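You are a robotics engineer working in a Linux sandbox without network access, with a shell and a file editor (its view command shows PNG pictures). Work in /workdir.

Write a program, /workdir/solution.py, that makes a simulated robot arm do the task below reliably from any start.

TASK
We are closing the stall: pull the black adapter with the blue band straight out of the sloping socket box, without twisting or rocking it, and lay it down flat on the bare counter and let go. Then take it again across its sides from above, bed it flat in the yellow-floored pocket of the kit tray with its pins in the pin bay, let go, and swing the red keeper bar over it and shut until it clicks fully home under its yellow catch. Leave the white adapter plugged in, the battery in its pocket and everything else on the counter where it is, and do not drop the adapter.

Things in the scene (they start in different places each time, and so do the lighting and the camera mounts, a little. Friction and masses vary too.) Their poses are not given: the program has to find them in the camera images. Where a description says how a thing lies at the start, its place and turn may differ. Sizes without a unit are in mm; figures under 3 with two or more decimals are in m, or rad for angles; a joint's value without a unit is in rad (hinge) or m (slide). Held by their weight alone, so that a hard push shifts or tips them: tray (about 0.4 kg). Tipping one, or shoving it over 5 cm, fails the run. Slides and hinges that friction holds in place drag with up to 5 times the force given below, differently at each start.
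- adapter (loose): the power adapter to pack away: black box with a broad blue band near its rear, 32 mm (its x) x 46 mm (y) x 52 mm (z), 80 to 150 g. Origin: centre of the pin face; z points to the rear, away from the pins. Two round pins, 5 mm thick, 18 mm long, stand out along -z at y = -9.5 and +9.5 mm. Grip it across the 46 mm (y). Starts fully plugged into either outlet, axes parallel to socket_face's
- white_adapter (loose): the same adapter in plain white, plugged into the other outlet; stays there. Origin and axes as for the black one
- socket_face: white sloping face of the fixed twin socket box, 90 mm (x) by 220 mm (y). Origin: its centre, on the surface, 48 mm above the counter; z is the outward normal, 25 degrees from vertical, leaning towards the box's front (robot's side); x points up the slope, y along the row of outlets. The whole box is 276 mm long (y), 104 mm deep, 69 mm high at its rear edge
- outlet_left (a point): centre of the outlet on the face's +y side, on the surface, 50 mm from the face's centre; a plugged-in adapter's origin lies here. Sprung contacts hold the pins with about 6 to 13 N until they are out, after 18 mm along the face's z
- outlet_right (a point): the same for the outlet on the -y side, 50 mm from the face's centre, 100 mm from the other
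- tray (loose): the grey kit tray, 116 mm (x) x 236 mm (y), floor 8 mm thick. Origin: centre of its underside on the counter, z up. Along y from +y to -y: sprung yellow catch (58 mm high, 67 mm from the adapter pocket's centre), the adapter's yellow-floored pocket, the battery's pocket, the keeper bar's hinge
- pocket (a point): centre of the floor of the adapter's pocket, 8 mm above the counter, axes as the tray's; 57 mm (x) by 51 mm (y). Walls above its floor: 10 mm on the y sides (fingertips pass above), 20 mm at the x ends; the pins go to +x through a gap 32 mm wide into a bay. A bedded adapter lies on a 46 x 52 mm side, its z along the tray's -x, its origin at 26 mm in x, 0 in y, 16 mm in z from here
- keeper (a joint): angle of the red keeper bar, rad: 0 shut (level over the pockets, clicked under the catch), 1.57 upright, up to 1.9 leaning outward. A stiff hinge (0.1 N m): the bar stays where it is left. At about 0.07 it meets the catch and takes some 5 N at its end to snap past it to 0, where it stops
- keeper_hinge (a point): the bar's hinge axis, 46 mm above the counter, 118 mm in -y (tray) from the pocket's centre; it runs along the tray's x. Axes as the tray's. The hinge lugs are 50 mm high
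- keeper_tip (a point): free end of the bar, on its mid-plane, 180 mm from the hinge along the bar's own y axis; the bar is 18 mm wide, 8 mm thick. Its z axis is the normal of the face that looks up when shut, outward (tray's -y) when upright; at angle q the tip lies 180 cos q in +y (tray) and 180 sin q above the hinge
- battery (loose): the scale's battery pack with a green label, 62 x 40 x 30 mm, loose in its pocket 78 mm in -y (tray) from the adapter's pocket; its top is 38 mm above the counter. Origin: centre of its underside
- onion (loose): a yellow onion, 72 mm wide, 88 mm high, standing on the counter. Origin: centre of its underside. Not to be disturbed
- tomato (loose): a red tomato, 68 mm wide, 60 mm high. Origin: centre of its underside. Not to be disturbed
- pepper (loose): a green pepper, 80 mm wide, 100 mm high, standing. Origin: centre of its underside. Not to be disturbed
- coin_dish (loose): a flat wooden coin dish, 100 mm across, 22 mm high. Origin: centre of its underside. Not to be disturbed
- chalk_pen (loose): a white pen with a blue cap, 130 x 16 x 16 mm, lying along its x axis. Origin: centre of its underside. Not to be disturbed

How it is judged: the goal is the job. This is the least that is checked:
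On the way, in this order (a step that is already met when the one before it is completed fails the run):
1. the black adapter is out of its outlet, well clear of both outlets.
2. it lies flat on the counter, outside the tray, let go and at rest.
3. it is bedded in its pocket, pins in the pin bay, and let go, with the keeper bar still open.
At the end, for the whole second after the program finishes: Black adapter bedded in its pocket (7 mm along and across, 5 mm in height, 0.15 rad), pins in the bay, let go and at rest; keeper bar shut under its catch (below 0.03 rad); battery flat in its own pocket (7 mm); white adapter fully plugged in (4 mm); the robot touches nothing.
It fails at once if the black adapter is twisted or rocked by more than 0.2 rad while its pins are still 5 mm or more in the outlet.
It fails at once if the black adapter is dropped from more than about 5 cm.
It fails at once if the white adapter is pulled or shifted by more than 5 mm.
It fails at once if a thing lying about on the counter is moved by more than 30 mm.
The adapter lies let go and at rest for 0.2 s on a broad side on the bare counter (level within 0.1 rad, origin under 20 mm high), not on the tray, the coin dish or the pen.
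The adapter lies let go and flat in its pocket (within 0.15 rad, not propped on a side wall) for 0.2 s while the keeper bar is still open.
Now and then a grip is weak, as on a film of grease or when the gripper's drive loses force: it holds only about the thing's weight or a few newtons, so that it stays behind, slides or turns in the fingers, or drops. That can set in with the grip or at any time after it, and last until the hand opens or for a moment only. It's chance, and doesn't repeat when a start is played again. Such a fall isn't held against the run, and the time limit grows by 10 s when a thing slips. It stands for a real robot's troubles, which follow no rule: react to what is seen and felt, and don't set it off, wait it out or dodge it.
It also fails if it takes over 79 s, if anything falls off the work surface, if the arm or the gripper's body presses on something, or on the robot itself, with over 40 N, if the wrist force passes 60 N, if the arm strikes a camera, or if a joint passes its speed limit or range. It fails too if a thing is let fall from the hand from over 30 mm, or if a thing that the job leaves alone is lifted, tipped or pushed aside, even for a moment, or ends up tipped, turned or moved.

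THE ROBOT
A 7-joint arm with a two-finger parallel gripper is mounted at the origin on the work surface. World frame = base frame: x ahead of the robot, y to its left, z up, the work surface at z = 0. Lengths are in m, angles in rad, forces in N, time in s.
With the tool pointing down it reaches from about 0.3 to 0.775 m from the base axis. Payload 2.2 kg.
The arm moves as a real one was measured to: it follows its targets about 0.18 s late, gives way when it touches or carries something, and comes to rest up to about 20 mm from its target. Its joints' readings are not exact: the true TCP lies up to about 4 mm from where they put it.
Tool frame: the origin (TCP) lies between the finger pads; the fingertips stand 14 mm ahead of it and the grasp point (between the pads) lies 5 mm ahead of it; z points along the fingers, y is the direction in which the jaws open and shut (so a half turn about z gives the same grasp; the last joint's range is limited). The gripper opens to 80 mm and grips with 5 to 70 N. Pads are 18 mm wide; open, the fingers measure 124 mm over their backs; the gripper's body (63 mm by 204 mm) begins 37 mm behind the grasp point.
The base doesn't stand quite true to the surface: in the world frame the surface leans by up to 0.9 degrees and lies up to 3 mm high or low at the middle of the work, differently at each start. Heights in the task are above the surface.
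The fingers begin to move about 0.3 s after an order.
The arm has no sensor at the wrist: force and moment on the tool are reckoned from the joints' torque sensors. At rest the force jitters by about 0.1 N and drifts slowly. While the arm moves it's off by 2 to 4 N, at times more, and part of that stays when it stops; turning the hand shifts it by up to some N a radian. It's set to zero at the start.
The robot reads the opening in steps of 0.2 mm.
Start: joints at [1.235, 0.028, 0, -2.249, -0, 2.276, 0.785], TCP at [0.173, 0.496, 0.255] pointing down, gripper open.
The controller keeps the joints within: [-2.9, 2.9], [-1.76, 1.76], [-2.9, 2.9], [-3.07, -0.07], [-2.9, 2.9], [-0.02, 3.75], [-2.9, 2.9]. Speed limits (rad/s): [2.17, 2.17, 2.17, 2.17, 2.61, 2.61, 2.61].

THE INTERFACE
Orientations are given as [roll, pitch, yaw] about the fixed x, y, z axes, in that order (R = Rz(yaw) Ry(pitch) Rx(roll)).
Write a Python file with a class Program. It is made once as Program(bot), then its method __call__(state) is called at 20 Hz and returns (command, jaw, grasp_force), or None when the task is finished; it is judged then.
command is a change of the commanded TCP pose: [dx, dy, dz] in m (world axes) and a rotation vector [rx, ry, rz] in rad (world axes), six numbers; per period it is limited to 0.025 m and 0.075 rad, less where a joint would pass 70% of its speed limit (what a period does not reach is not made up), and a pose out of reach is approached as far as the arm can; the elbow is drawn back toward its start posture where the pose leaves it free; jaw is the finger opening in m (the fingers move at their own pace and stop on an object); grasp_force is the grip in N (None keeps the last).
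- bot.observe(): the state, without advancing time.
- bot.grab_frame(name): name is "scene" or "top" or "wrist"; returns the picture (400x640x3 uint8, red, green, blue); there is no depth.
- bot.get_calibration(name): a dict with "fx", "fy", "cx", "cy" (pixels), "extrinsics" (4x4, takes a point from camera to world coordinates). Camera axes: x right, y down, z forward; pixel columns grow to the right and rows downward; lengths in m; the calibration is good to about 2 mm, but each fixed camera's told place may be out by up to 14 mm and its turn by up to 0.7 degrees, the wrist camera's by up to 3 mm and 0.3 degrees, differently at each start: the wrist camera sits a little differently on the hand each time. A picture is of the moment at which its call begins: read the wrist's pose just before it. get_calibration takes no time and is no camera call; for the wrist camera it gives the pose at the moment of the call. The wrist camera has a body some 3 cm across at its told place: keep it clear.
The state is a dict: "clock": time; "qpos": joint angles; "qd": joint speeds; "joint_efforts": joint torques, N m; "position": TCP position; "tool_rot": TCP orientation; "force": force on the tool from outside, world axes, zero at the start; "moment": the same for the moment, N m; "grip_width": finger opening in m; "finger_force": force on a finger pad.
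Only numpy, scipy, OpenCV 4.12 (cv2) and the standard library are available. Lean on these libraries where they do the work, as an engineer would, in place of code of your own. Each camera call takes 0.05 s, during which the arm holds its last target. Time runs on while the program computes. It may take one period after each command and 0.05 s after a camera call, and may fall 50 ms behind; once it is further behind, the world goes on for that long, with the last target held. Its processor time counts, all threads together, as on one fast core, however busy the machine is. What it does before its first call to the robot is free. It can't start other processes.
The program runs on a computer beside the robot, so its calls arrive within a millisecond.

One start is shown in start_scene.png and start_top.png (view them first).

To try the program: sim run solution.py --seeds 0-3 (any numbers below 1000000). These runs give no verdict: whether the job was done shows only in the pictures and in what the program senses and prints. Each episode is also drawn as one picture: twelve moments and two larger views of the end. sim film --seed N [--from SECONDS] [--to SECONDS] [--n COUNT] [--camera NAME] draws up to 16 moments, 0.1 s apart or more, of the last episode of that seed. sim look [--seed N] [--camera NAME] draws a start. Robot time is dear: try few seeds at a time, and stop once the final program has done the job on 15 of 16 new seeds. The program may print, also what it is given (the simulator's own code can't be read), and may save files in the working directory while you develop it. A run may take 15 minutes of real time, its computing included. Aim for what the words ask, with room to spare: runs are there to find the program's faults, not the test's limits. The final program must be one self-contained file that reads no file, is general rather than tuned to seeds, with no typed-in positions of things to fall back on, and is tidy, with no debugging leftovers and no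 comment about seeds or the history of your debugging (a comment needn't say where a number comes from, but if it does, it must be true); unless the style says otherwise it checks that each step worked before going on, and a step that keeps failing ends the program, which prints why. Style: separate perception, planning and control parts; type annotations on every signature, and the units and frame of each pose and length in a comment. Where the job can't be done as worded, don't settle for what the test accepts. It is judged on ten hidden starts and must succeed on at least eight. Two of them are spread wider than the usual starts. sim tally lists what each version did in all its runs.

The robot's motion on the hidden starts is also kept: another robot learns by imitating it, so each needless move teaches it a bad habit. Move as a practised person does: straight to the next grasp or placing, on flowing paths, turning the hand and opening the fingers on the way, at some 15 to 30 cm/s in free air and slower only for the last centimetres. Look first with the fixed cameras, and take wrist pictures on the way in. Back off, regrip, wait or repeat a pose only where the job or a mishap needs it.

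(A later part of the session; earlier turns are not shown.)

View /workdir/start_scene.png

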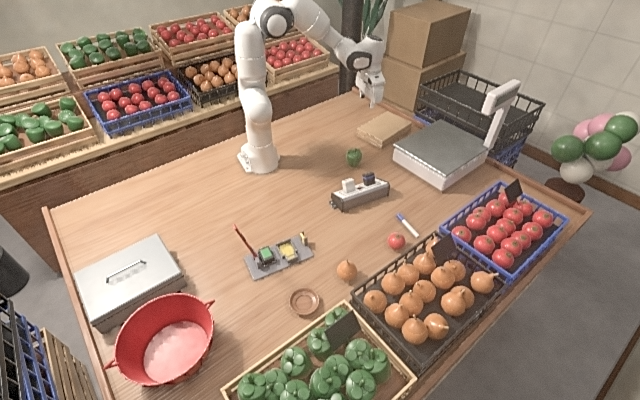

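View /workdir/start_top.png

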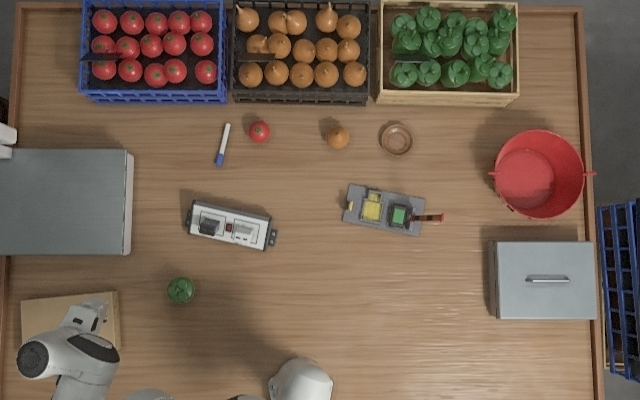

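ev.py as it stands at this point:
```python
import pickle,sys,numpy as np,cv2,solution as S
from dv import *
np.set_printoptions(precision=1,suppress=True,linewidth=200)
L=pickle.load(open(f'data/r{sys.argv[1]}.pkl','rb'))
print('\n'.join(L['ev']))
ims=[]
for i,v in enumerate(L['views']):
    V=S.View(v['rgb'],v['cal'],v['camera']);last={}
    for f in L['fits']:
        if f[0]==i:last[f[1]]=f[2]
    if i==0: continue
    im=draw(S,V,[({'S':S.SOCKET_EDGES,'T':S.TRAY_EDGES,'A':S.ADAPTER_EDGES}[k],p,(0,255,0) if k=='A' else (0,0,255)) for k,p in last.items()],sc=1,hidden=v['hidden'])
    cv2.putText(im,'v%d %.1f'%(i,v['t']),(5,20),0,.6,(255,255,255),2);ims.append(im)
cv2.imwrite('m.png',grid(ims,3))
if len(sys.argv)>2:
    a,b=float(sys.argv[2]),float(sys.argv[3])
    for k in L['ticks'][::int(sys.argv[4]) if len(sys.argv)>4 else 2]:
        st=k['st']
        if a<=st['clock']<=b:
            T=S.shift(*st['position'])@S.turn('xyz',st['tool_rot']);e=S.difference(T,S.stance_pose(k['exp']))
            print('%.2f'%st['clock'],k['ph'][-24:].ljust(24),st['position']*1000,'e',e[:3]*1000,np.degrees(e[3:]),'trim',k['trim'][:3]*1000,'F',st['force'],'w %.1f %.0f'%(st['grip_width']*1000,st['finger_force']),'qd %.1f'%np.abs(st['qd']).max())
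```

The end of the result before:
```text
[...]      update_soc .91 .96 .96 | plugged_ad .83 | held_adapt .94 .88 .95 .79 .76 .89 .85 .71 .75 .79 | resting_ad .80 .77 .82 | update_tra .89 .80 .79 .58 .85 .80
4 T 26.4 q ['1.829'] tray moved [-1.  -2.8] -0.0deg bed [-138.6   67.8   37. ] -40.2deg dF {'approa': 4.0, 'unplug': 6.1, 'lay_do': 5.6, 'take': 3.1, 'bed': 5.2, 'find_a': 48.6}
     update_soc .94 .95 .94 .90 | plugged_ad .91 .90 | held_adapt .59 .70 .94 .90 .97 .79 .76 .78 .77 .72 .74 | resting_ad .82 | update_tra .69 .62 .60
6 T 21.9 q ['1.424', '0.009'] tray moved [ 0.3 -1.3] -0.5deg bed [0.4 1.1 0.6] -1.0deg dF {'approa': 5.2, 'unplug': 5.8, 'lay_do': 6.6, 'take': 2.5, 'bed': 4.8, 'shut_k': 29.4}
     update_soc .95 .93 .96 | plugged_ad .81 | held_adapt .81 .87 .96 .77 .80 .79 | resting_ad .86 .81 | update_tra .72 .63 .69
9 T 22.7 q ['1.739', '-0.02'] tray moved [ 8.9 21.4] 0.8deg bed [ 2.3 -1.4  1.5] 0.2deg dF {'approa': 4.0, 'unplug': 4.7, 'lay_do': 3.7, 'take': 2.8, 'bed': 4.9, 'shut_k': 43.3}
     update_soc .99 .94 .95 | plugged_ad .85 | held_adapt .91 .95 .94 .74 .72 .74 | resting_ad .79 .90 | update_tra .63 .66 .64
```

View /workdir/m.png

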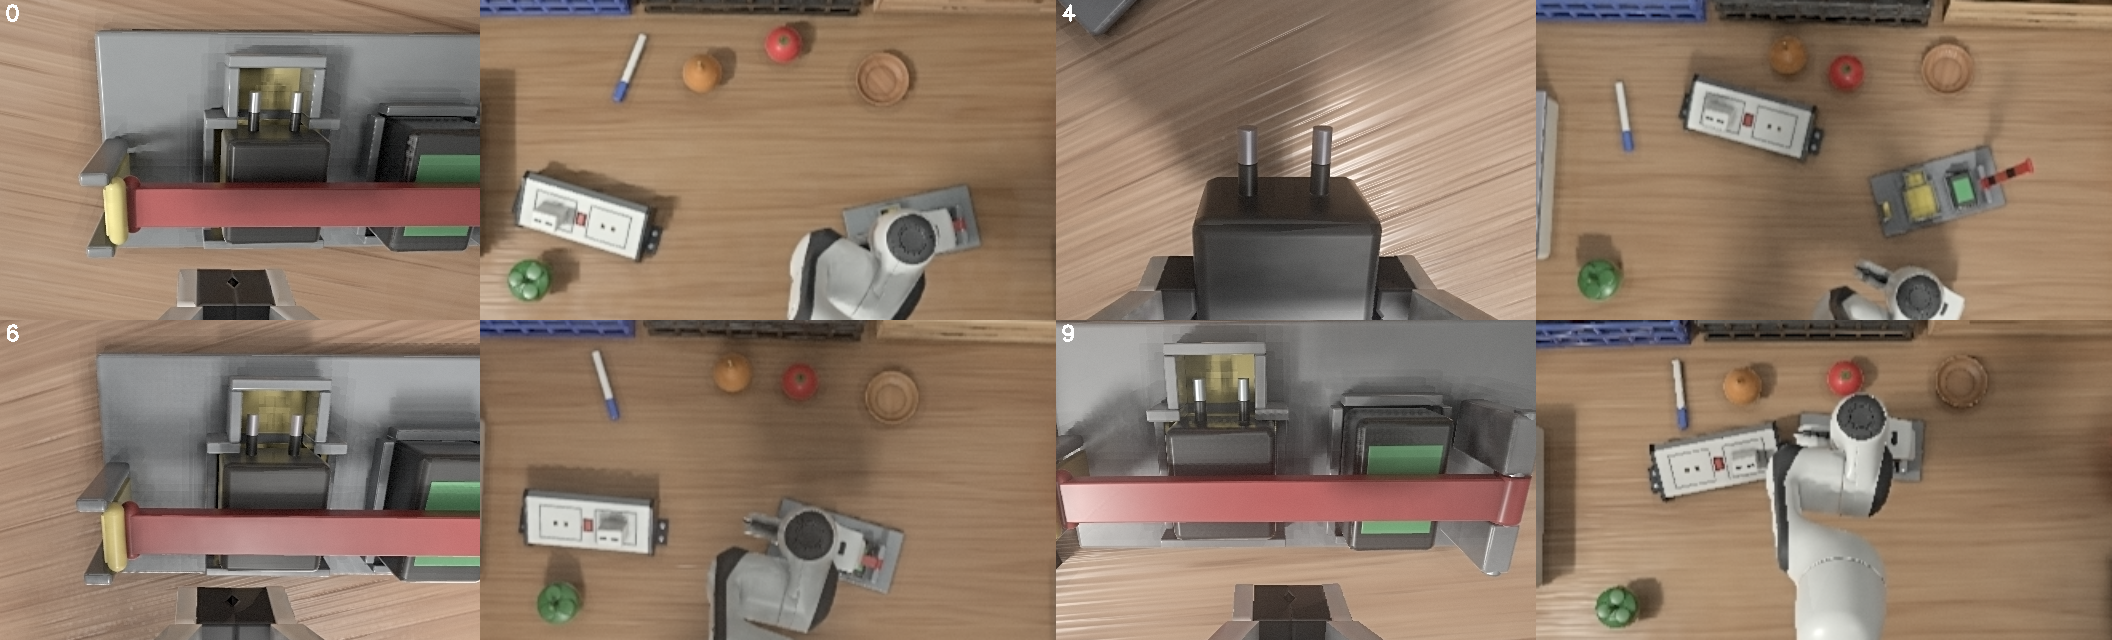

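```bash
cd /workdir; python3 ev.py 9 17.8 23 2 | tail -52; python3 ev.py 4 4.5 7 1 | tail -48;python3 ev.py 4 18.8 20 1 | tail -24; sim film --seed 9 --from 18.4 --to 22 --n 12 --camera top
```

```text
17.17 == ['shut_keeper']
22.67 v12 keeper_angle 7ms -0.02
22.67 == []
17.87 shut_keeper/follow       [ 598.4 -119.1  219.7] e [-1.7  0.4  2.9] [-0.2 -0.2 -0.5] trim [-9.5 -0.2 -6.3] F [-4.3 -0.6 -0.9] w 27.2 0 qd 0.2
17.97 shut_keeper/follow       [ 593.3 -139.2  228.4] e [-4.1  1.4 -0.5] [-0.3 -0.4 -0.5] trim [-8.2 -0.7 -6. ] F [-3.8  0.2 -0.7] w 17.3 0 qd 0.4
18.07 shut_keeper/follow       [ 588.3 -163.5  235.9] e [-6.1  0.5 -3.4] [-0.3 -0.3 -0.4] trim [-6.3 -0.8 -4.9] F [-2.3 -2.1 -1.6] w 7.3 0 qd 0.4
18.17 shut_keeper/follow       [ 583.8 -189.   243.7] e [-7.4 -1.1 -4.6] [-0.4 -0.1 -0.4] trim [-4.1 -0.4 -3.5] F [-3.8 -1.1 -1.8] w 0.9 0 qd 0.4
18.27 shut_keeper/follow       [ 578.8 -213.8  251.1] e [-9.2 -1.4 -3.5] [-0.4  0.2 -0.4] trim [-1.4  0.  -2.7] F [-4.2 -1.8 -0.5] w 0.5 0 qd 0.4
18.37 shut_keeper/move/follow  [ 575.  -237.7  255.5] e [-9.7 -0.3 -2. ] [-0.5  0.3 -0.2] trim [ 1.5  0.1 -2.3] F [-4.3 -1.6 -1.2] w 0.5 0 qd 0.4
18.47 shut_keeper/move/follow  [ 572.7 -258.6  253.3] e [-8.7  1.8 -2. ] [-0.4  0.4 -0. ] trim [ 3.9 -0.4 -2. ] F [-3.9 -1.6 -1. ] w 0.5 0 qd 0.3
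18.57 shut_keeper/move/follow  [ 571.2 -273.5  243.4] e [-7.8  4.2 -3.1] [-0.1  0.8  0.1] trim [ 6.1 -1.5 -1.1] F [-3.1 -2.1  0.2] w 0.5 0 qd 0.3
18.67 shut_keeper/follow       [ 571.7 -281.7  228.9] e [-6.   4.4 -4.6] [0.1 1.1 0. ] trim [ 7.8 -2.6  0.4] F [-3.8 -2.9 -2. ] w 0.5 0 qd 0.3
18.77 shut_keeper/follow       [ 574.1 -282.1  215.6] e [-3.5  3.3 -7. ] [0.2 1.1 0.1] trim [ 8.7 -3.3  2.7] F [-4.3 -3.  -1.6] w 0.5 0 qd 0.2
18.87 shut_keeper/follow       [ 578.5 -277.2  210.7] e [ 0.1  1.6 -7.4] [0.2 0.8 0.5] trim [ 8.4 -3.7  5.1] F [-5.1 -5.  -0.7] w 0.5 1 qd 0.1
18.97 shut_keeper/follow       [ 582.6 -271.6  213.5] e [ 2.8 -2.7 -4.7] [0.3 0.4 0.5] trim [ 7.5 -2.6  6.1] F [-5.3 -6.  -1.6] w 0.5 1 qd 0.1
19.07 shut_keeper/follow       [ 587.1 -262.7  216.4] e [ 5.7 -5.9 -2.6] [0.3 0.1 0.3] trim [ 5.7 -0.6  6.8] F [-4.8 -8.3 -1.9] w 0.5 1 qd 0.2
19.17 shut_keeper/follow       [ 591.3 -249.2  217.8] e [ 7.9 -6.6 -1.2] [ 0.5 -0.1  0.2] trim [3.3 1.4 7. ] F [-3.5 -7.  -1. ] w 0.5 1 qd 0.3
19.27 shut_keeper/follow       [ 594.4 -232.5  218.1] e [ 8.9 -5.3  0.5] [ 0.6 -0.1  0.1] trim [0.7 2.8 6.8] F [-2.7 -7.  -0.1] w 0.5 2 qd 0.3
19.37 shut_keeper/follow       [ 596.2 -215.1  218.4] e [ 8.7 -3.4  3.5] [ 0.4 -0.3  0.1] trim [-1.8  3.7  5.5] F [-2.7 -6.3  1.6] w 0.5 2 qd 0.3
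19.47 shut_keeper/follow       [ 597.2 -197.8  217.4] e [ 7.7 -1.3  6.9] [ 0.2 -0.5  0. ] trim [-3.9  3.9  3.3] F [-2.4 -6.5  7. ] w 0.5 3 qd 0.3
19.57 shut_keeper/follow       [ 598.4 -181.2  215.4] e [ 7.   0.7 10.9] [ 0.  -0.9  0. ] trim [-5.9  3.6 -0.1] F [-2.3 -6.3  6.1] w 0.5 2 qd 0.3
19.67 shut_keeper/follow       [ 597.  -165.2  206.8] e [3.8 2.7 9.7] [ 0.1 -0.7  0. ] trim [-6.9  2.7 -3. ] F [-2.8 -4.2  4.9] w 0.5 1 qd 0.3
19.77 shut_keeper/follow       [ 592.9 -150.6  192.2] e [-2.   4.2  3.9] [ 0.2 -0.1  0. ] trim [-5.9  1.3 -3.7] F [-2.9 -5.4  2.4] w 0.5 1 qd 0.3
19.87 shut_keeper/follow       [ 591.5 -138.   177.9] e [-5.   4.6 -0.3] [0.2 0.  0.1] trim [-4.2  0.  -3.2] F [-7.7 -1.2 16.7] w 0.5 7 qd 0.3
19.97 shut_keeper/follow       [ 592.8 -126.2  171. ] e [-5.   5.1  3.9] [ 0.1 -0.1  0.2] trim [-2.9 -1.6 -4.8] F [-4.7 -2.3  6.1] w 0.5 1 qd 0.2
20.07 keeper/touch_down/follow [ 593.9 -115.6  159.7] e [-5.2  5.1  4.4] [0.1 0.  0.2] trim [-2.1 -2.3 -5.6] F [-4.3 -2.8  4.3] w 0.5 1 qd 0.2
20.17 keeper/touch_down/follow [ 595.  -107.3  143.9] e [-5.2  3.6  1.2] [0.1 0.2 0.1] trim [-2.1 -2.3 -5.6] F [-3.7 -2.9  3. ] w 0.5 1 qd 0.3
20.27 keeper/touch_down/follow [ 595.9 -100.8  126.1] e [-5.4  1.3 -3.4] [0.1 0.4 0.1] trim [-2.1 -2.3 -5.6] F [-3.9 -2.5  3.3] w 0.5 1 qd 0.3
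20.37 keeper/touch_down/follow [596.4 -94.2 109.9] e [-5.6  0.5 -6.4] [0.1 0.4 0. ] trim [-2.1 -2.3 -5.6] F [-4.9 -1.6  2.8] w 0.5 1 qd 0.3
20.47 keeper/touch_down/follow [596.9 -88.3  97.5] e [-5.7  1.2 -7.2] [0.1 0.4 0.1] trim [-2.1 -2.3 -5.6] F [-4.9 -3.4  2.8] w 0.5 1 qd 0.2
20.57 keeper/touch_down/follow [597.1 -85.2  89.4] e [-5.9  1.2 -6.9] [0.  0.3 0.1] trim [-2.1 -2.3 -5.6] F [-4.4 -4.   2.7] w 0.5 1 qd 0.1
20.67 keeper/touch_down/follow [597.1 -83.9  85. ] e [-5.9  1.  -5.9] [0.  0.3 0.2] trim [-2.1 -2.3 -5.6] F [-3.6 -3.   3. ] w 0.5 1 qd 0.1
20.77 keeper/touch_down/follow [597.1 -83.2  82.5] e [-6.   0.8 -4.2] [0.  0.2 0.2] trim [-2.1 -2.3 -5.6] F [-3.1 -3.4  3.2] w 0.5 1 qd 0.0
20.87 keeper/touch_down/follow [597.2 -82.7  80.2] e [-6.   0.5 -2.6] [0.  0.2 0.2] trim [-2.1 -2.3 -5.6] F [-3.2 -3.4  4.3] w 0.5 1 qd 0.1
20.97 keeper/touch_down/follow [597.2 -82.1  77.5] e [-6.   0.3 -1.4] [0.  0.1 0.2] trim [-2.1 -2.3 -5.6] F [-3.  -3.6  4. ] w 0.5 1 qd 0.1
21.07 keeper/touch_down/follow [597.2 -81.4  74.1] e [-6.1  0.1 -0.9] [-0.   0.1  0.2] trim [-2.1 -2.3 -5.6] F [-3.  -3.6  3. ] w 0.5 1 qd 0.1
21.17 keeper/touch_down/follow [597.2 -80.8  70.4] e [-6.2 -0.1 -0.6] [-0.  -0.   0.2] trim [-2.1 -2.3 -5.6] F [-3.3 -3.2  1.8] w 0.5 1 qd 0.1
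21.27 keeper/touch_down/follow [597.5 -80.5  67.8] e [-5.9 -0.6  0.7] [-0.1 -0.1  0.2] trim [-2.1 -2.3 -5.6] F [-8.1 -2.7  9.4] w 0.5 6 qd 0.0
21.37 keeper/touch_down/follow [597.5 -80.5  67.8] e [-5.9 -1.2  4.6] [-0.1 -0.1  0.2] trim [-2.1 -2.3 -5.6] F [-8.  -2.8  8.5] w 0.5 5 qd 0.0
21.47 keeper/touch_down/follow [597.5 -80.5  67.8] e [-6.  -1.6  8.5] [-0.1 -0.1  0.2] trim [-2.1 -2.3 -5.6] F [-8.  -2.8  9.9] w 0.5 5 qd 0.0
21.57 keeper/touch_down/follow [597.4 -80.5  67.6] e [-6.  -1.8 12.4] [-0.1 -0.1  0.2] trim [-2.1 -2.3 -5.6] F [-8.6 -2.7 11.9] w 0.5 7 qd 0.0
21.67 keeper/touch_down/follow [597.4 -80.5  67.2] e [-6.1 -1.8 15.9] [-0.1 -0.1  0.2] trim [-2.1 -2.3 -5.6] F [-8.8 -2.3 11.7] w 0.5 6 qd 0.0
21.77 _keeper/touch_down/until [597.2 -80.2  64. ] e [-6.2 -1.5 16.7] [-0.1 -0.2  0.2] trim [-2.1 -2.3 -5.6] F [-4.7 -2.9  3.5] w 0.5 2 qd 0.1
21.87 shut_keeper/move/follow  [598.6 -80.1  61.4] e [-4.9 -1.4 18.2] [-0.2 -0.5  0.2] trim [-2.1 -2.3 -5.6] F [-6.6 -2.   8. ] w 0.5 4 qd 0.0
21.97 shut_keeper/move/follow  [598.7 -80.1  61.7] e [-4.7 -1.5 22.4] [-0.2 -0.5  0.1] trim [-2.1 -2.3 -5.6] F [-7.  -1.8  4.3] w 0.5 3 qd 0.0
22.07 shut_keeper/move/follow  [598.8 -80.2  61.8] e [ 1.3 -0.2  0.8] [-0.2 -0.5  0.1] trim [-2.1 -2.3 -5.6] F [-6.3 -1.8  2.4] w 0.5 2 qd 0.0
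22.17 shut_keeper/move/follow  [598.8 -80.2  62.2] e [ 1.  -0.3 -1.9] [-0.2 -0.5  0.1] trim [-2.1 -2.3 -5.6] F [-4.6 -1.5 -2.8] w 0.5 0 qd 0.0
22.27 shut_keeper/arrive/until [599.  -80.2  65.2] e [ 0.4 -0.4 -6.9] [-0.2 -0.5  0.1] trim [-2.1 -2.3 -5.6] F [-4.9 -1.8 -4.7] w 0.5 0 qd 0.1
22.37 shut_keeper/arrive/until [599.7 -80.2  74.3] e [ -0.2  -0.8 -10.5] [-0.1 -0.4  0.1] trim [-2.1 -2.3 -5.6] F [-4.  -1.9 -5.4] w 0.5 0 qd 0.3
22.47 shut_keeper/arrive/until [600.4 -80.3  88.1] e [ -0.9  -1.1 -11.3] [-0.1 -0.2  0.1] trim [-2.1 -2.3 -5.6] F [-3.2 -1.6 -3.6] w 0.5 0 qd 0.3
22.57 shut_keeper/arrive/until [600.9 -80.3 101.4] e [-1.6 -1.4 -9.9] [-0.1 -0.2  0.1] trim [-2.1 -2.3 -5.6] F [-3.3 -3.2 -2.3] w 0.5 0 qd 0.2
22.67                          [601.2 -80.3 109.9] e [-2.  -1.5 -8.3] [-0.  -0.1  0.1] trim [-2.1 -2.3 -5.6] F [-2.6 -3.7 -1.8] w 0.5 0 qd 0.1
23.86 == ['find_adapter']
24.41 v15 choose_spot 14ms (array([ 0.3257106 , -0.15333821, -0.44      ]), 0.11962261128888288)
24.41 == ['lay_down']
24.81 v16 held_adapter 6ms sup 0.74 n 67 [ 1.1 -0.2 11.4] zaxis [-1.    -0.    -0.004]
25.81 == ['find_adapter']
26.36 == []
4.50 unplug/grip/close/until  [613.9  84.2  84. ] e [0.6 1.1 1.9] [-0.2  0.   0.1] trim [ 5.1 -2.7  4.3] F [4.5 6.1 2.6] w 63.1 0 qd 0.1
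4.55 unplug/grip/close/until  [613.8  83.8  83.8] e [0.5 0.8 1.7] [-0.2  0.   0.2] trim [ 5.1 -2.8  4.1] F [4.4 6.3 2.6] w 58.3 0 qd 0.1
4.60 unplug/grip/close/until  [613.7  83.4  83.5] e [0.4 0.4 1.5] [-0.2  0.1  0.1] trim [ 5.  -2.8  3.9] F [4.2 6.6 2.6] w 53.3 0 qd 0.1
4.65 unplug/grip/close/until  [613.6  83.1  83.3] e [0.3 0.1 1.3] [-0.1  0.1  0.1] trim [ 5.  -2.7  3.7] F [ 5.5 11.2  5.9] w 48.4 3 qd 0.1
4.70 unplug/grip/close/until  [613.8  83.9  83.5] e [0.5 0.9 1.5] [0.  0.1 0.1] trim [ 4.9 -2.9  3.5] F [3.7 7.1 4.4] w 45.6 50 qd 0.1
4.75 unplug/follow            [613.8  83.9  83.4] e [0.5 0.9 1.4] [0.1 0.1 0. ] trim [ 4.9 -2.9  3.5] F [3.7 7.  5.4] w 45.6 50 qd 0.1
4.80 unplug/follow            [613.9  83.9  83.4] e [0.6 0.9 1.4] [ 0.1  0.2 -0. ] trim [ 4.9 -2.9  3.5] F [3.4 7.  6.1] w 45.6 50 qd 0.1
4.85 unplug/follow            [613.9  83.9  83.4] e [0.6 0.9 1.4] [ 0.2  0.2 -0. ] trim [ 4.9 -2.9  3.5] F [3.1 7.1 6.9] w 45.6 50 qd 0.1
4.90 unplug/follow            [613.8  83.9  83.3] e [0.5 0.9 1.3] [ 0.2  0.2 -0. ] trim [ 4.9 -2.9  3.5] F [5.2 7.4 2.9] w 45.9 12 qd 0.1
4.95 unplug/follow            [613.7  83.9  83.2] e [0.4 0.9 1.2] [ 0.2  0.2 -0. ] trim [ 4.9 -2.9  3.5] F [5.3 7.5 2.7] w 45.9 7 qd 0.1
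5.00 unplug/follow            [613.6  84.   83.1] e [0.4 0.9 0.9] [ 0.2  0.3 -0. ] trim [ 4.9 -2.9  3.5] F [5.3 7.4 2.4] w 45.9 7 qd 0.1
5.05 unplug/follow            [613.5  84.   83. ] e [0.4 0.9 0.6] [ 0.2  0.3 -0. ] trim [ 4.9 -2.9  3.5] F [5.3 7.3 2.4] w 45.9 7 qd 0.1
5.10 unplug/follow            [613.5  84.1  83. ] e [ 0.6  0.9 -0.1] [ 0.2  0.3 -0. ] trim [ 4.9 -2.9  3.5] F [5.3 7.2 2. ] w 45.9 7 qd 0.1
5.15 unplug/follow            [613.4  84.1  83.1] e [ 1.   0.8 -0.9] [ 0.2  0.3 -0. ] trim [ 4.9 -2.9  3.5] F [4.9 7.  1.2] w 45.9 7 qd 0.1
5.20 unplug/follow            [613.5  84.2  83.3] e [ 1.6  0.6 -2.1] [0.1 0.3 0. ] trim [ 4.9 -2.9  3.5] F [4.6 6.5 1. ] w 45.9 7 qd 0.1
5.25 unplug/follow            [613.6  84.2  83.7] e [ 2.5  0.3 -3.3] [0.1 0.3 0. ] trim [ 4.9 -2.9  3.5] F [4.1 6.2 0.8] w 45.9 7 qd 0.1
5.30 unplug/follow            [613.8  84.2  84.6] e [ 3.5  0.  -4.4] [0.  0.2 0. ] trim [ 4.9 -2.9  3.5] F [4.3 5.9 0.8] w 45.9 7 qd 0.1
5.35 unplug/follow            [614.   84.2  85.9] e [ 4.6 -0.3 -5.2] [-0.   0.2 -0. ] trim [ 4.9 -2.9  3.5] F [ 4.   5.6 -0.2] w 45.9 7 qd 0.1
5.40 unplug/follow            [614.   84.3  87.6] e [ 5.7 -0.6 -5.7] [-0.1  0.2 -0. ] trim [ 4.9 -2.9  3.5] F [ 4.2  6.5 -0.2] w 45.9 7 qd 0.1
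5.45 unplug/follow            [613.9  84.3  89.7] e [ 6.5 -0.9 -5.9] [-0.1  0.2 -0.1] trim [ 4.9 -2.9  3.5] F [ 4.4  6.4 -0.4] w 45.9 7 qd 0.1
5.50 unplug/follow            [613.5  84.5  92. ] e [ 7.1 -1.1 -5.9] [-0.1  0.3 -0.1] trim [ 4.9 -2.9  3.5] F [4.7 5.9 0. ] w 45.9 7 qd 0.1
5.55 unplug/follow            [613.   84.7  94.5] e [ 7.6 -1.3 -5.7] [-0.2  0.3 -0.2] trim [ 4.9 -2.9  3.5] F [ 4.3  5.9 -0.3] w 45.9 7 qd 0.1
5.60 unplug/follow            [612.3  84.9  97. ] e [ 7.9 -1.4 -5.4] [-0.2  0.3 -0.2] trim [ 4.9 -2.9  3.5] F [ 4.3  6.2 -1. ] w 45.9 7 qd 0.1
5.87 unplug/follow            [608.8  86.2 107.5] e [ 7.4 -1.3 -1.7] [-0.3  0.3 -0.4] trim [ 4.9 -2.9  3.5] F [ 4.6  6.1 -0.8] w 45.9 7 qd 0.0
5.92 unplug/follow            [608.4  86.3 108.1] e [ 7.  -1.2 -1.1] [-0.3  0.3 -0.4] trim [ 4.9 -2.9  3.5] F [ 4.3  6.2 -0.8] w 45.9 7 qd 0.0
5.97 unplug/follow            [608.   86.4 108.6] e [ 6.5 -1.1 -0.6] [-0.3  0.3 -0.4] trim [ 4.9 -2.9  3.5] F [ 4.4  5.8 -1. ] w 45.9 7 qd 0.1
6.02 unplug/follow            [607.3  86.6 109.5] e [ 7.9 -1.6 -4.3] [-0.3  0.3 -0.4] trim [ 4.9 -2.9  3.5] F [ 4.7  6.2 -1.3] w 45.9 7 qd 0.1
6.07 unplug/follow            [606.6  86.9 110.8] e [ 8.1 -1.7 -5.3] [-0.3  0.3 -0.5] trim [ 4.9 -2.9  3.5] F [ 4.9  6.  -1.8] w 45.6 7 qd 0.1
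6.12 lug/let_go/release/until [605.7  87.2 112.5] e [ 8.2 -1.7 -5.8] [-0.3  0.4 -0.5] trim [ 4.9 -2.9  3.5] F [ 4.6  5.6 -2. ] w 45.4 7 qd 0.1
6.36 lug/let_go/release/until [602.5  90.4 123.4] e [ 8.   0.3 -1.7] [-0.2  0.3 -0.7] trim [ 4.9 -2.9  3.5] F [4.  4.3 1.3] w 5.9 0 qd 0.1
6.41 lug/let_go/release/until [602.3  90.6 124.5] e [ 7.8  0.5 -0.6] [-0.2  0.3 -0.7] trim [ 4.9 -2.9  3.5] F [3.5 4.6 2.1] w 2.0 0 qd 0.0
6.46 lug/let_go/release/until [602.6  89.9 124.1] e [ 8.1 -0.1 -1. ] [-0.3  0.2 -0.7] trim [ 4.9 -2.9  3.5] F [3.7 5.5 2. ] w 0.7 0 qd 0.1
6.51 lug/let_go/release/until [602.7  88.5 122.5] e [-3.   1.3 10. ] [-0.4  0.3 -0.7] trim [ 4.9 -2.9  3.5] F [3.8 5.2 2.7] w 0.5 0 qd 0.1
6.56 lug/let_go/release/until [602.8  86.9 120.3] e [-2.9 -0.3  7.8] [-0.4  0.5 -0.8] trim [ 4.9 -2.9  3.5] F [3.4 5.9 3.5] w 0.5 0 qd 0.1
6.61 lug/let_go/release/until [602.8  85.5 118. ] e [-2.9 -1.8  5.5] [-0.4  0.7 -0.9] trim [ 4.9 -2.9  3.5] F [3.7 5.6 3.6] w 0.5 0 qd 0.1
6.66 lug/let_go/release/until [602.8  84.3 116. ] e [-2.9 -2.9  3.5] [-0.4  0.8 -1. ] trim [ 4.9 -2.9  3.5] F [3.8 4.9 3.4] w 2.7 0 qd 0.1
6.71 lug/let_go/release/until [602.9  83.6 114.5] e [-2.8 -3.7  2. ] [-0.4  0.9 -1. ] trim [ 4.9 -2.9  3.5] F [3.4 4.6 6.1] w 6.6 2 qd 0.0
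6.76 lug/let_go/release/until [603.1  83.3 114.2] e [-2.6 -4.   1.7] [-0.4  0.9 -1. ] trim [ 4.9 -2.9  3.5] F [3.3 4.7 6.2] w 11.3 2 qd 0.0
6.81 lug/let_go/release/until [603.5  83.3 114.5] e [-2.3 -4.   2. ] [-0.4  0.9 -1. ] trim [ 4.9 -2.9  3.5] F [3.1 4.9 5.1] w 16.1 1 qd 0.0
6.86 lug/let_go/release/until [603.7  83.4 114.8] e [-2.  -3.8  2.3] [-0.3  0.8 -1. ] trim [ 4.9 -2.9  3.5] F [3.6 4.6 4.4] w 21.1 1 qd 0.0
6.91 lug/let_go/release/until [603.9  83.5 115. ] e [-1.8 -3.7  2.4] [-0.3  0.8 -0.9] trim [ 4.9 -2.9  3.5] F [4.1 4.4 3.9] w 26.1 1 qd 0.0
6.96 lug/let_go/release/until [604.   83.6 115. ] e [-1.7 -3.7  2.5] [-0.3  0.8 -0.8] trim [ 4.9 -2.9  3.5] F [4.1 4.1 3.9] w 31.1 1 qd 0.0
18.81 bed/touch_down/follow    [ 486.7 -186.9   60.7] e [0.6 1.1 0.7] [0.1 0.1 0.2] trim [ 5.3 -4.1  0.5] F [1.5 3.6 0.4] w 45.6 50 qd 0.1
18.86 bed/touch_down/follow    [ 486.5 -186.9   59.5] e [0.4 0.8 1. ] [0.1 0.  0.2] trim [ 5.3 -4.1  0.3] F [1.4 3.5 0.5] w 45.6 50 qd 0.1
18.91 bed/touch_down/follow    [ 486.2 -186.8   58. ] e [0.1 0.6 1.2] [0.1 0.  0.1] trim [ 5.3 -4.2  0.1] F [1.4 3.3 1.1] w 45.6 50 qd 0.1
18.96 bed/touch_down/follow    [ 486.  -186.9   56.2] e [-0.1  0.4  1.3] [ 0.1 -0.   0.1] trim [ 5.4 -4.2 -0.1] F [1.8 3.6 0.9] w 45.6 50 qd 0.1
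19.01 bed/touch_down/follow    [ 485.7 -187.1   54.2] e [-0.4  0.1  1.3] [ 0.1 -0.1 -0. ] trim [ 5.5 -4.2 -0.3] F [1.9 3.4 0.7] w 45.6 50 qd 0.1
19.06 bed/touch_down/follow    [ 485.4 -187.4   52.1] e [-0.6 -0.3  1.1] [ 0.1 -0.1 -0.1] trim [ 5.6 -4.1 -0.4] F [1.8 3.5 0.7] w 45.6 50 qd 0.1
19.11 bed/touch_down/follow    [ 485.2 -187.8   49.9] e [-0.9 -0.7  0.9] [ 0.1 -0.1 -0.1] trim [ 5.7 -4.  -0.5] F [ 1.3  3.3 -0.3] w 45.6 50 qd 0.1
19.16 bed/touch_down/follow    [ 485.1 -188.2   47.8] e [-1.  -1.   0.6] [ 0.1 -0.1 -0.2] trim [ 5.9 -3.8 -0.5] F [1.7 4.1 0.2] w 45.6 50 qd 0.1
19.21 bed/touch_down/follow    [ 485.  -188.5   45.9] e [-1.  -1.3  0.3] [ 0.1 -0.1 -0.2] trim [ 6.  -3.6 -0.5] F [ 1.4  4.1 -0.2] w 45.6 50 qd 0.1
19.26 bed/touch_down/follow    [ 485.1 -188.6   44. ] e [-1.  -1.4  0. ] [ 0.1 -0.1 -0.2] trim [ 6.2 -3.3 -0.5] F [ 1.2  4.  -0.2] w 45.6 50 qd 0.1
19.31 bed/touch_down/follow    [ 485.2 -188.6   42.4] e [-0.8 -1.4 -0.2] [ 0.1 -0.  -0.2] trim [ 6.3 -3.2 -0.4] F [ 1.5  4.2 -0.3] w 45.6 50 qd 0.1
19.36 bed/touch_down/follow    [ 485.4 -188.5   40.9] e [-0.6 -1.2 -0.3] [ 0.1 -0.  -0.2] trim [ 6.3 -3.  -0.4] F [1.2 4.2 0.2] w 45.6 50 qd 0.1
19.41 bed/touch_down/follow    [ 485.6 -188.3   39.6] e [-0.4 -1.  -0.3] [ 0.1 -0.  -0.2] trim [ 6.4 -2.9 -0.3] F [1.2 4.  0.5] w 45.6 50 qd 0.1
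19.46 find_adapter/move/follow [ 485.9 -188.1   38.4] e [-0.1 -0.8 -0.2] [ 0.1 -0.  -0.2] trim [ 6.4 -2.9 -0.3] F [-6.   6.7 22.7] w 45.6 50 qd 0.1
19.51 find_adapter/move/follow [ 486.6 -188.1   38.6] e [ 0.7 -0.8  1.2] [ 0.  -0.2 -0.1] trim [ 6.4 -2.9 -0.3] F [1.2 4.4 0.8] w 45.6 50 qd 0.0
19.56 find_adapter/move/follow [ 487.  -188.    38.5] e [ 1.1 -0.7  2.4] [ 0.  -0.2 -0.1] trim [ 6.4 -2.9 -0.3] F [1.4 4.7 0.4] w 45.6 50 qd 0.0
19.61 find_adapter/move/follow [ 487.2 -188.1   38.6] e [ 1.2 -0.8  3.7] [-0.  -0.2 -0.1] trim [ 6.4 -2.9 -0.3] F [1.  5.1 0. ] w 45.6 50 qd 0.1
19.66 find_adapter/move/follow [ 487.3 -188.3   38.7] e [ 1.4 -0.2  0.2] [-0.  -0.2 -0.1] trim [ 6.4 -2.9 -0.3] F [ 0.9  5.1 -0.1] w 45.6 50 qd 0.1
19.71 find_adapter/move/follow [ 487.4 -188.5   38.7] e [ 1.5 -0.5  0.1] [-0.1 -0.2 -0.1] trim [ 6.4 -2.9 -0.3] F [ 1.   5.1 -0. ] w 45.6 50 qd 0.1
19.76 find_adapter/move/follow [ 487.5 -188.7   38.8] e [ 1.6 -0.6 -0.3] [-0.1 -0.2 -0. ] trim [ 6.4 -2.9 -0.3] F [ 0.9  5.2 -0.2] w 45.6 50 qd 0.1
19.81 find_adapter/move/follow [ 487.6 -188.8   38.8] e [ 1.7 -0.7 -1.2] [-0.1 -0.2 -0. ] trim [ 6.4 -2.9 -0.3] F [ 0.7  5.3 -0.2] w 45.6 50 qd 0.1
19.86 find_adapter/move/follow [ 487.7 -188.7   38.9] e [ 1.8 -0.6 -2.6] [-0.2 -0.2  0. ] trim [ 6.4 -2.9 -0.3] F [ 0.4  5.2 -0.3] w 45.6 50 qd 0.1
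19.91 find_adapter/move/follow [ 488.  -188.5   39.3] e [ 2.1 -0.4 -4.2] [-0.2 -0.2  0.1] trim [ 6.4 -2.9 -0.3] F [ 0.3  5.5 -0.7] w 45.6 50 qd 0.1
19.96 find_adapter/move/follow [ 488.4 -188.3   40.3] e [ 2.6 -0.2 -5.9] [-0.3 -0.2  0.1] trim [ 6.4 -2.9 -0.3] F [ 0.4  6.  -1.3] w 45.6 50 qd 0.1
picture: /workdir/pics/part_0_9.png
```

View /workdir/pics/part_0_9.png

```bash
cd /workdir; sim film --seed 9 --from 18.6 --to 20.6 --n 9 --camera wrist; sim film --seed 9 --from 18.6 --to 20.6 --n 9 --camera scene
```

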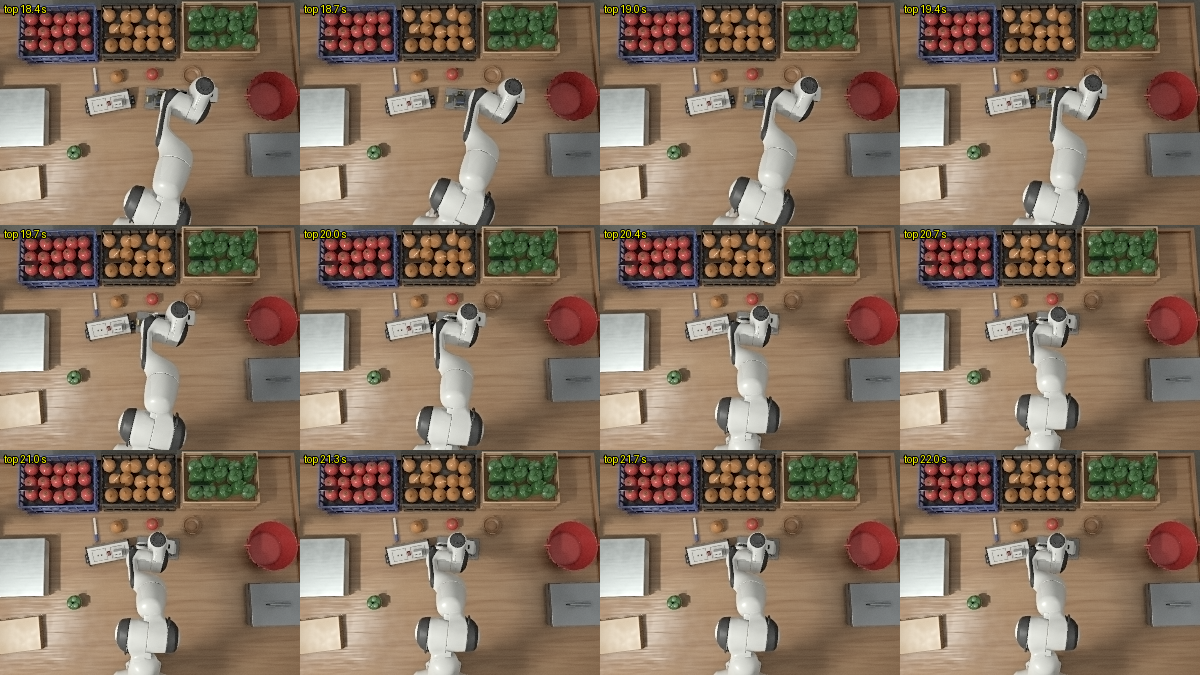

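```text
picture: /workdir/pics/part_1_9.png
picture: /workdir/pics/part_2_9.png
```

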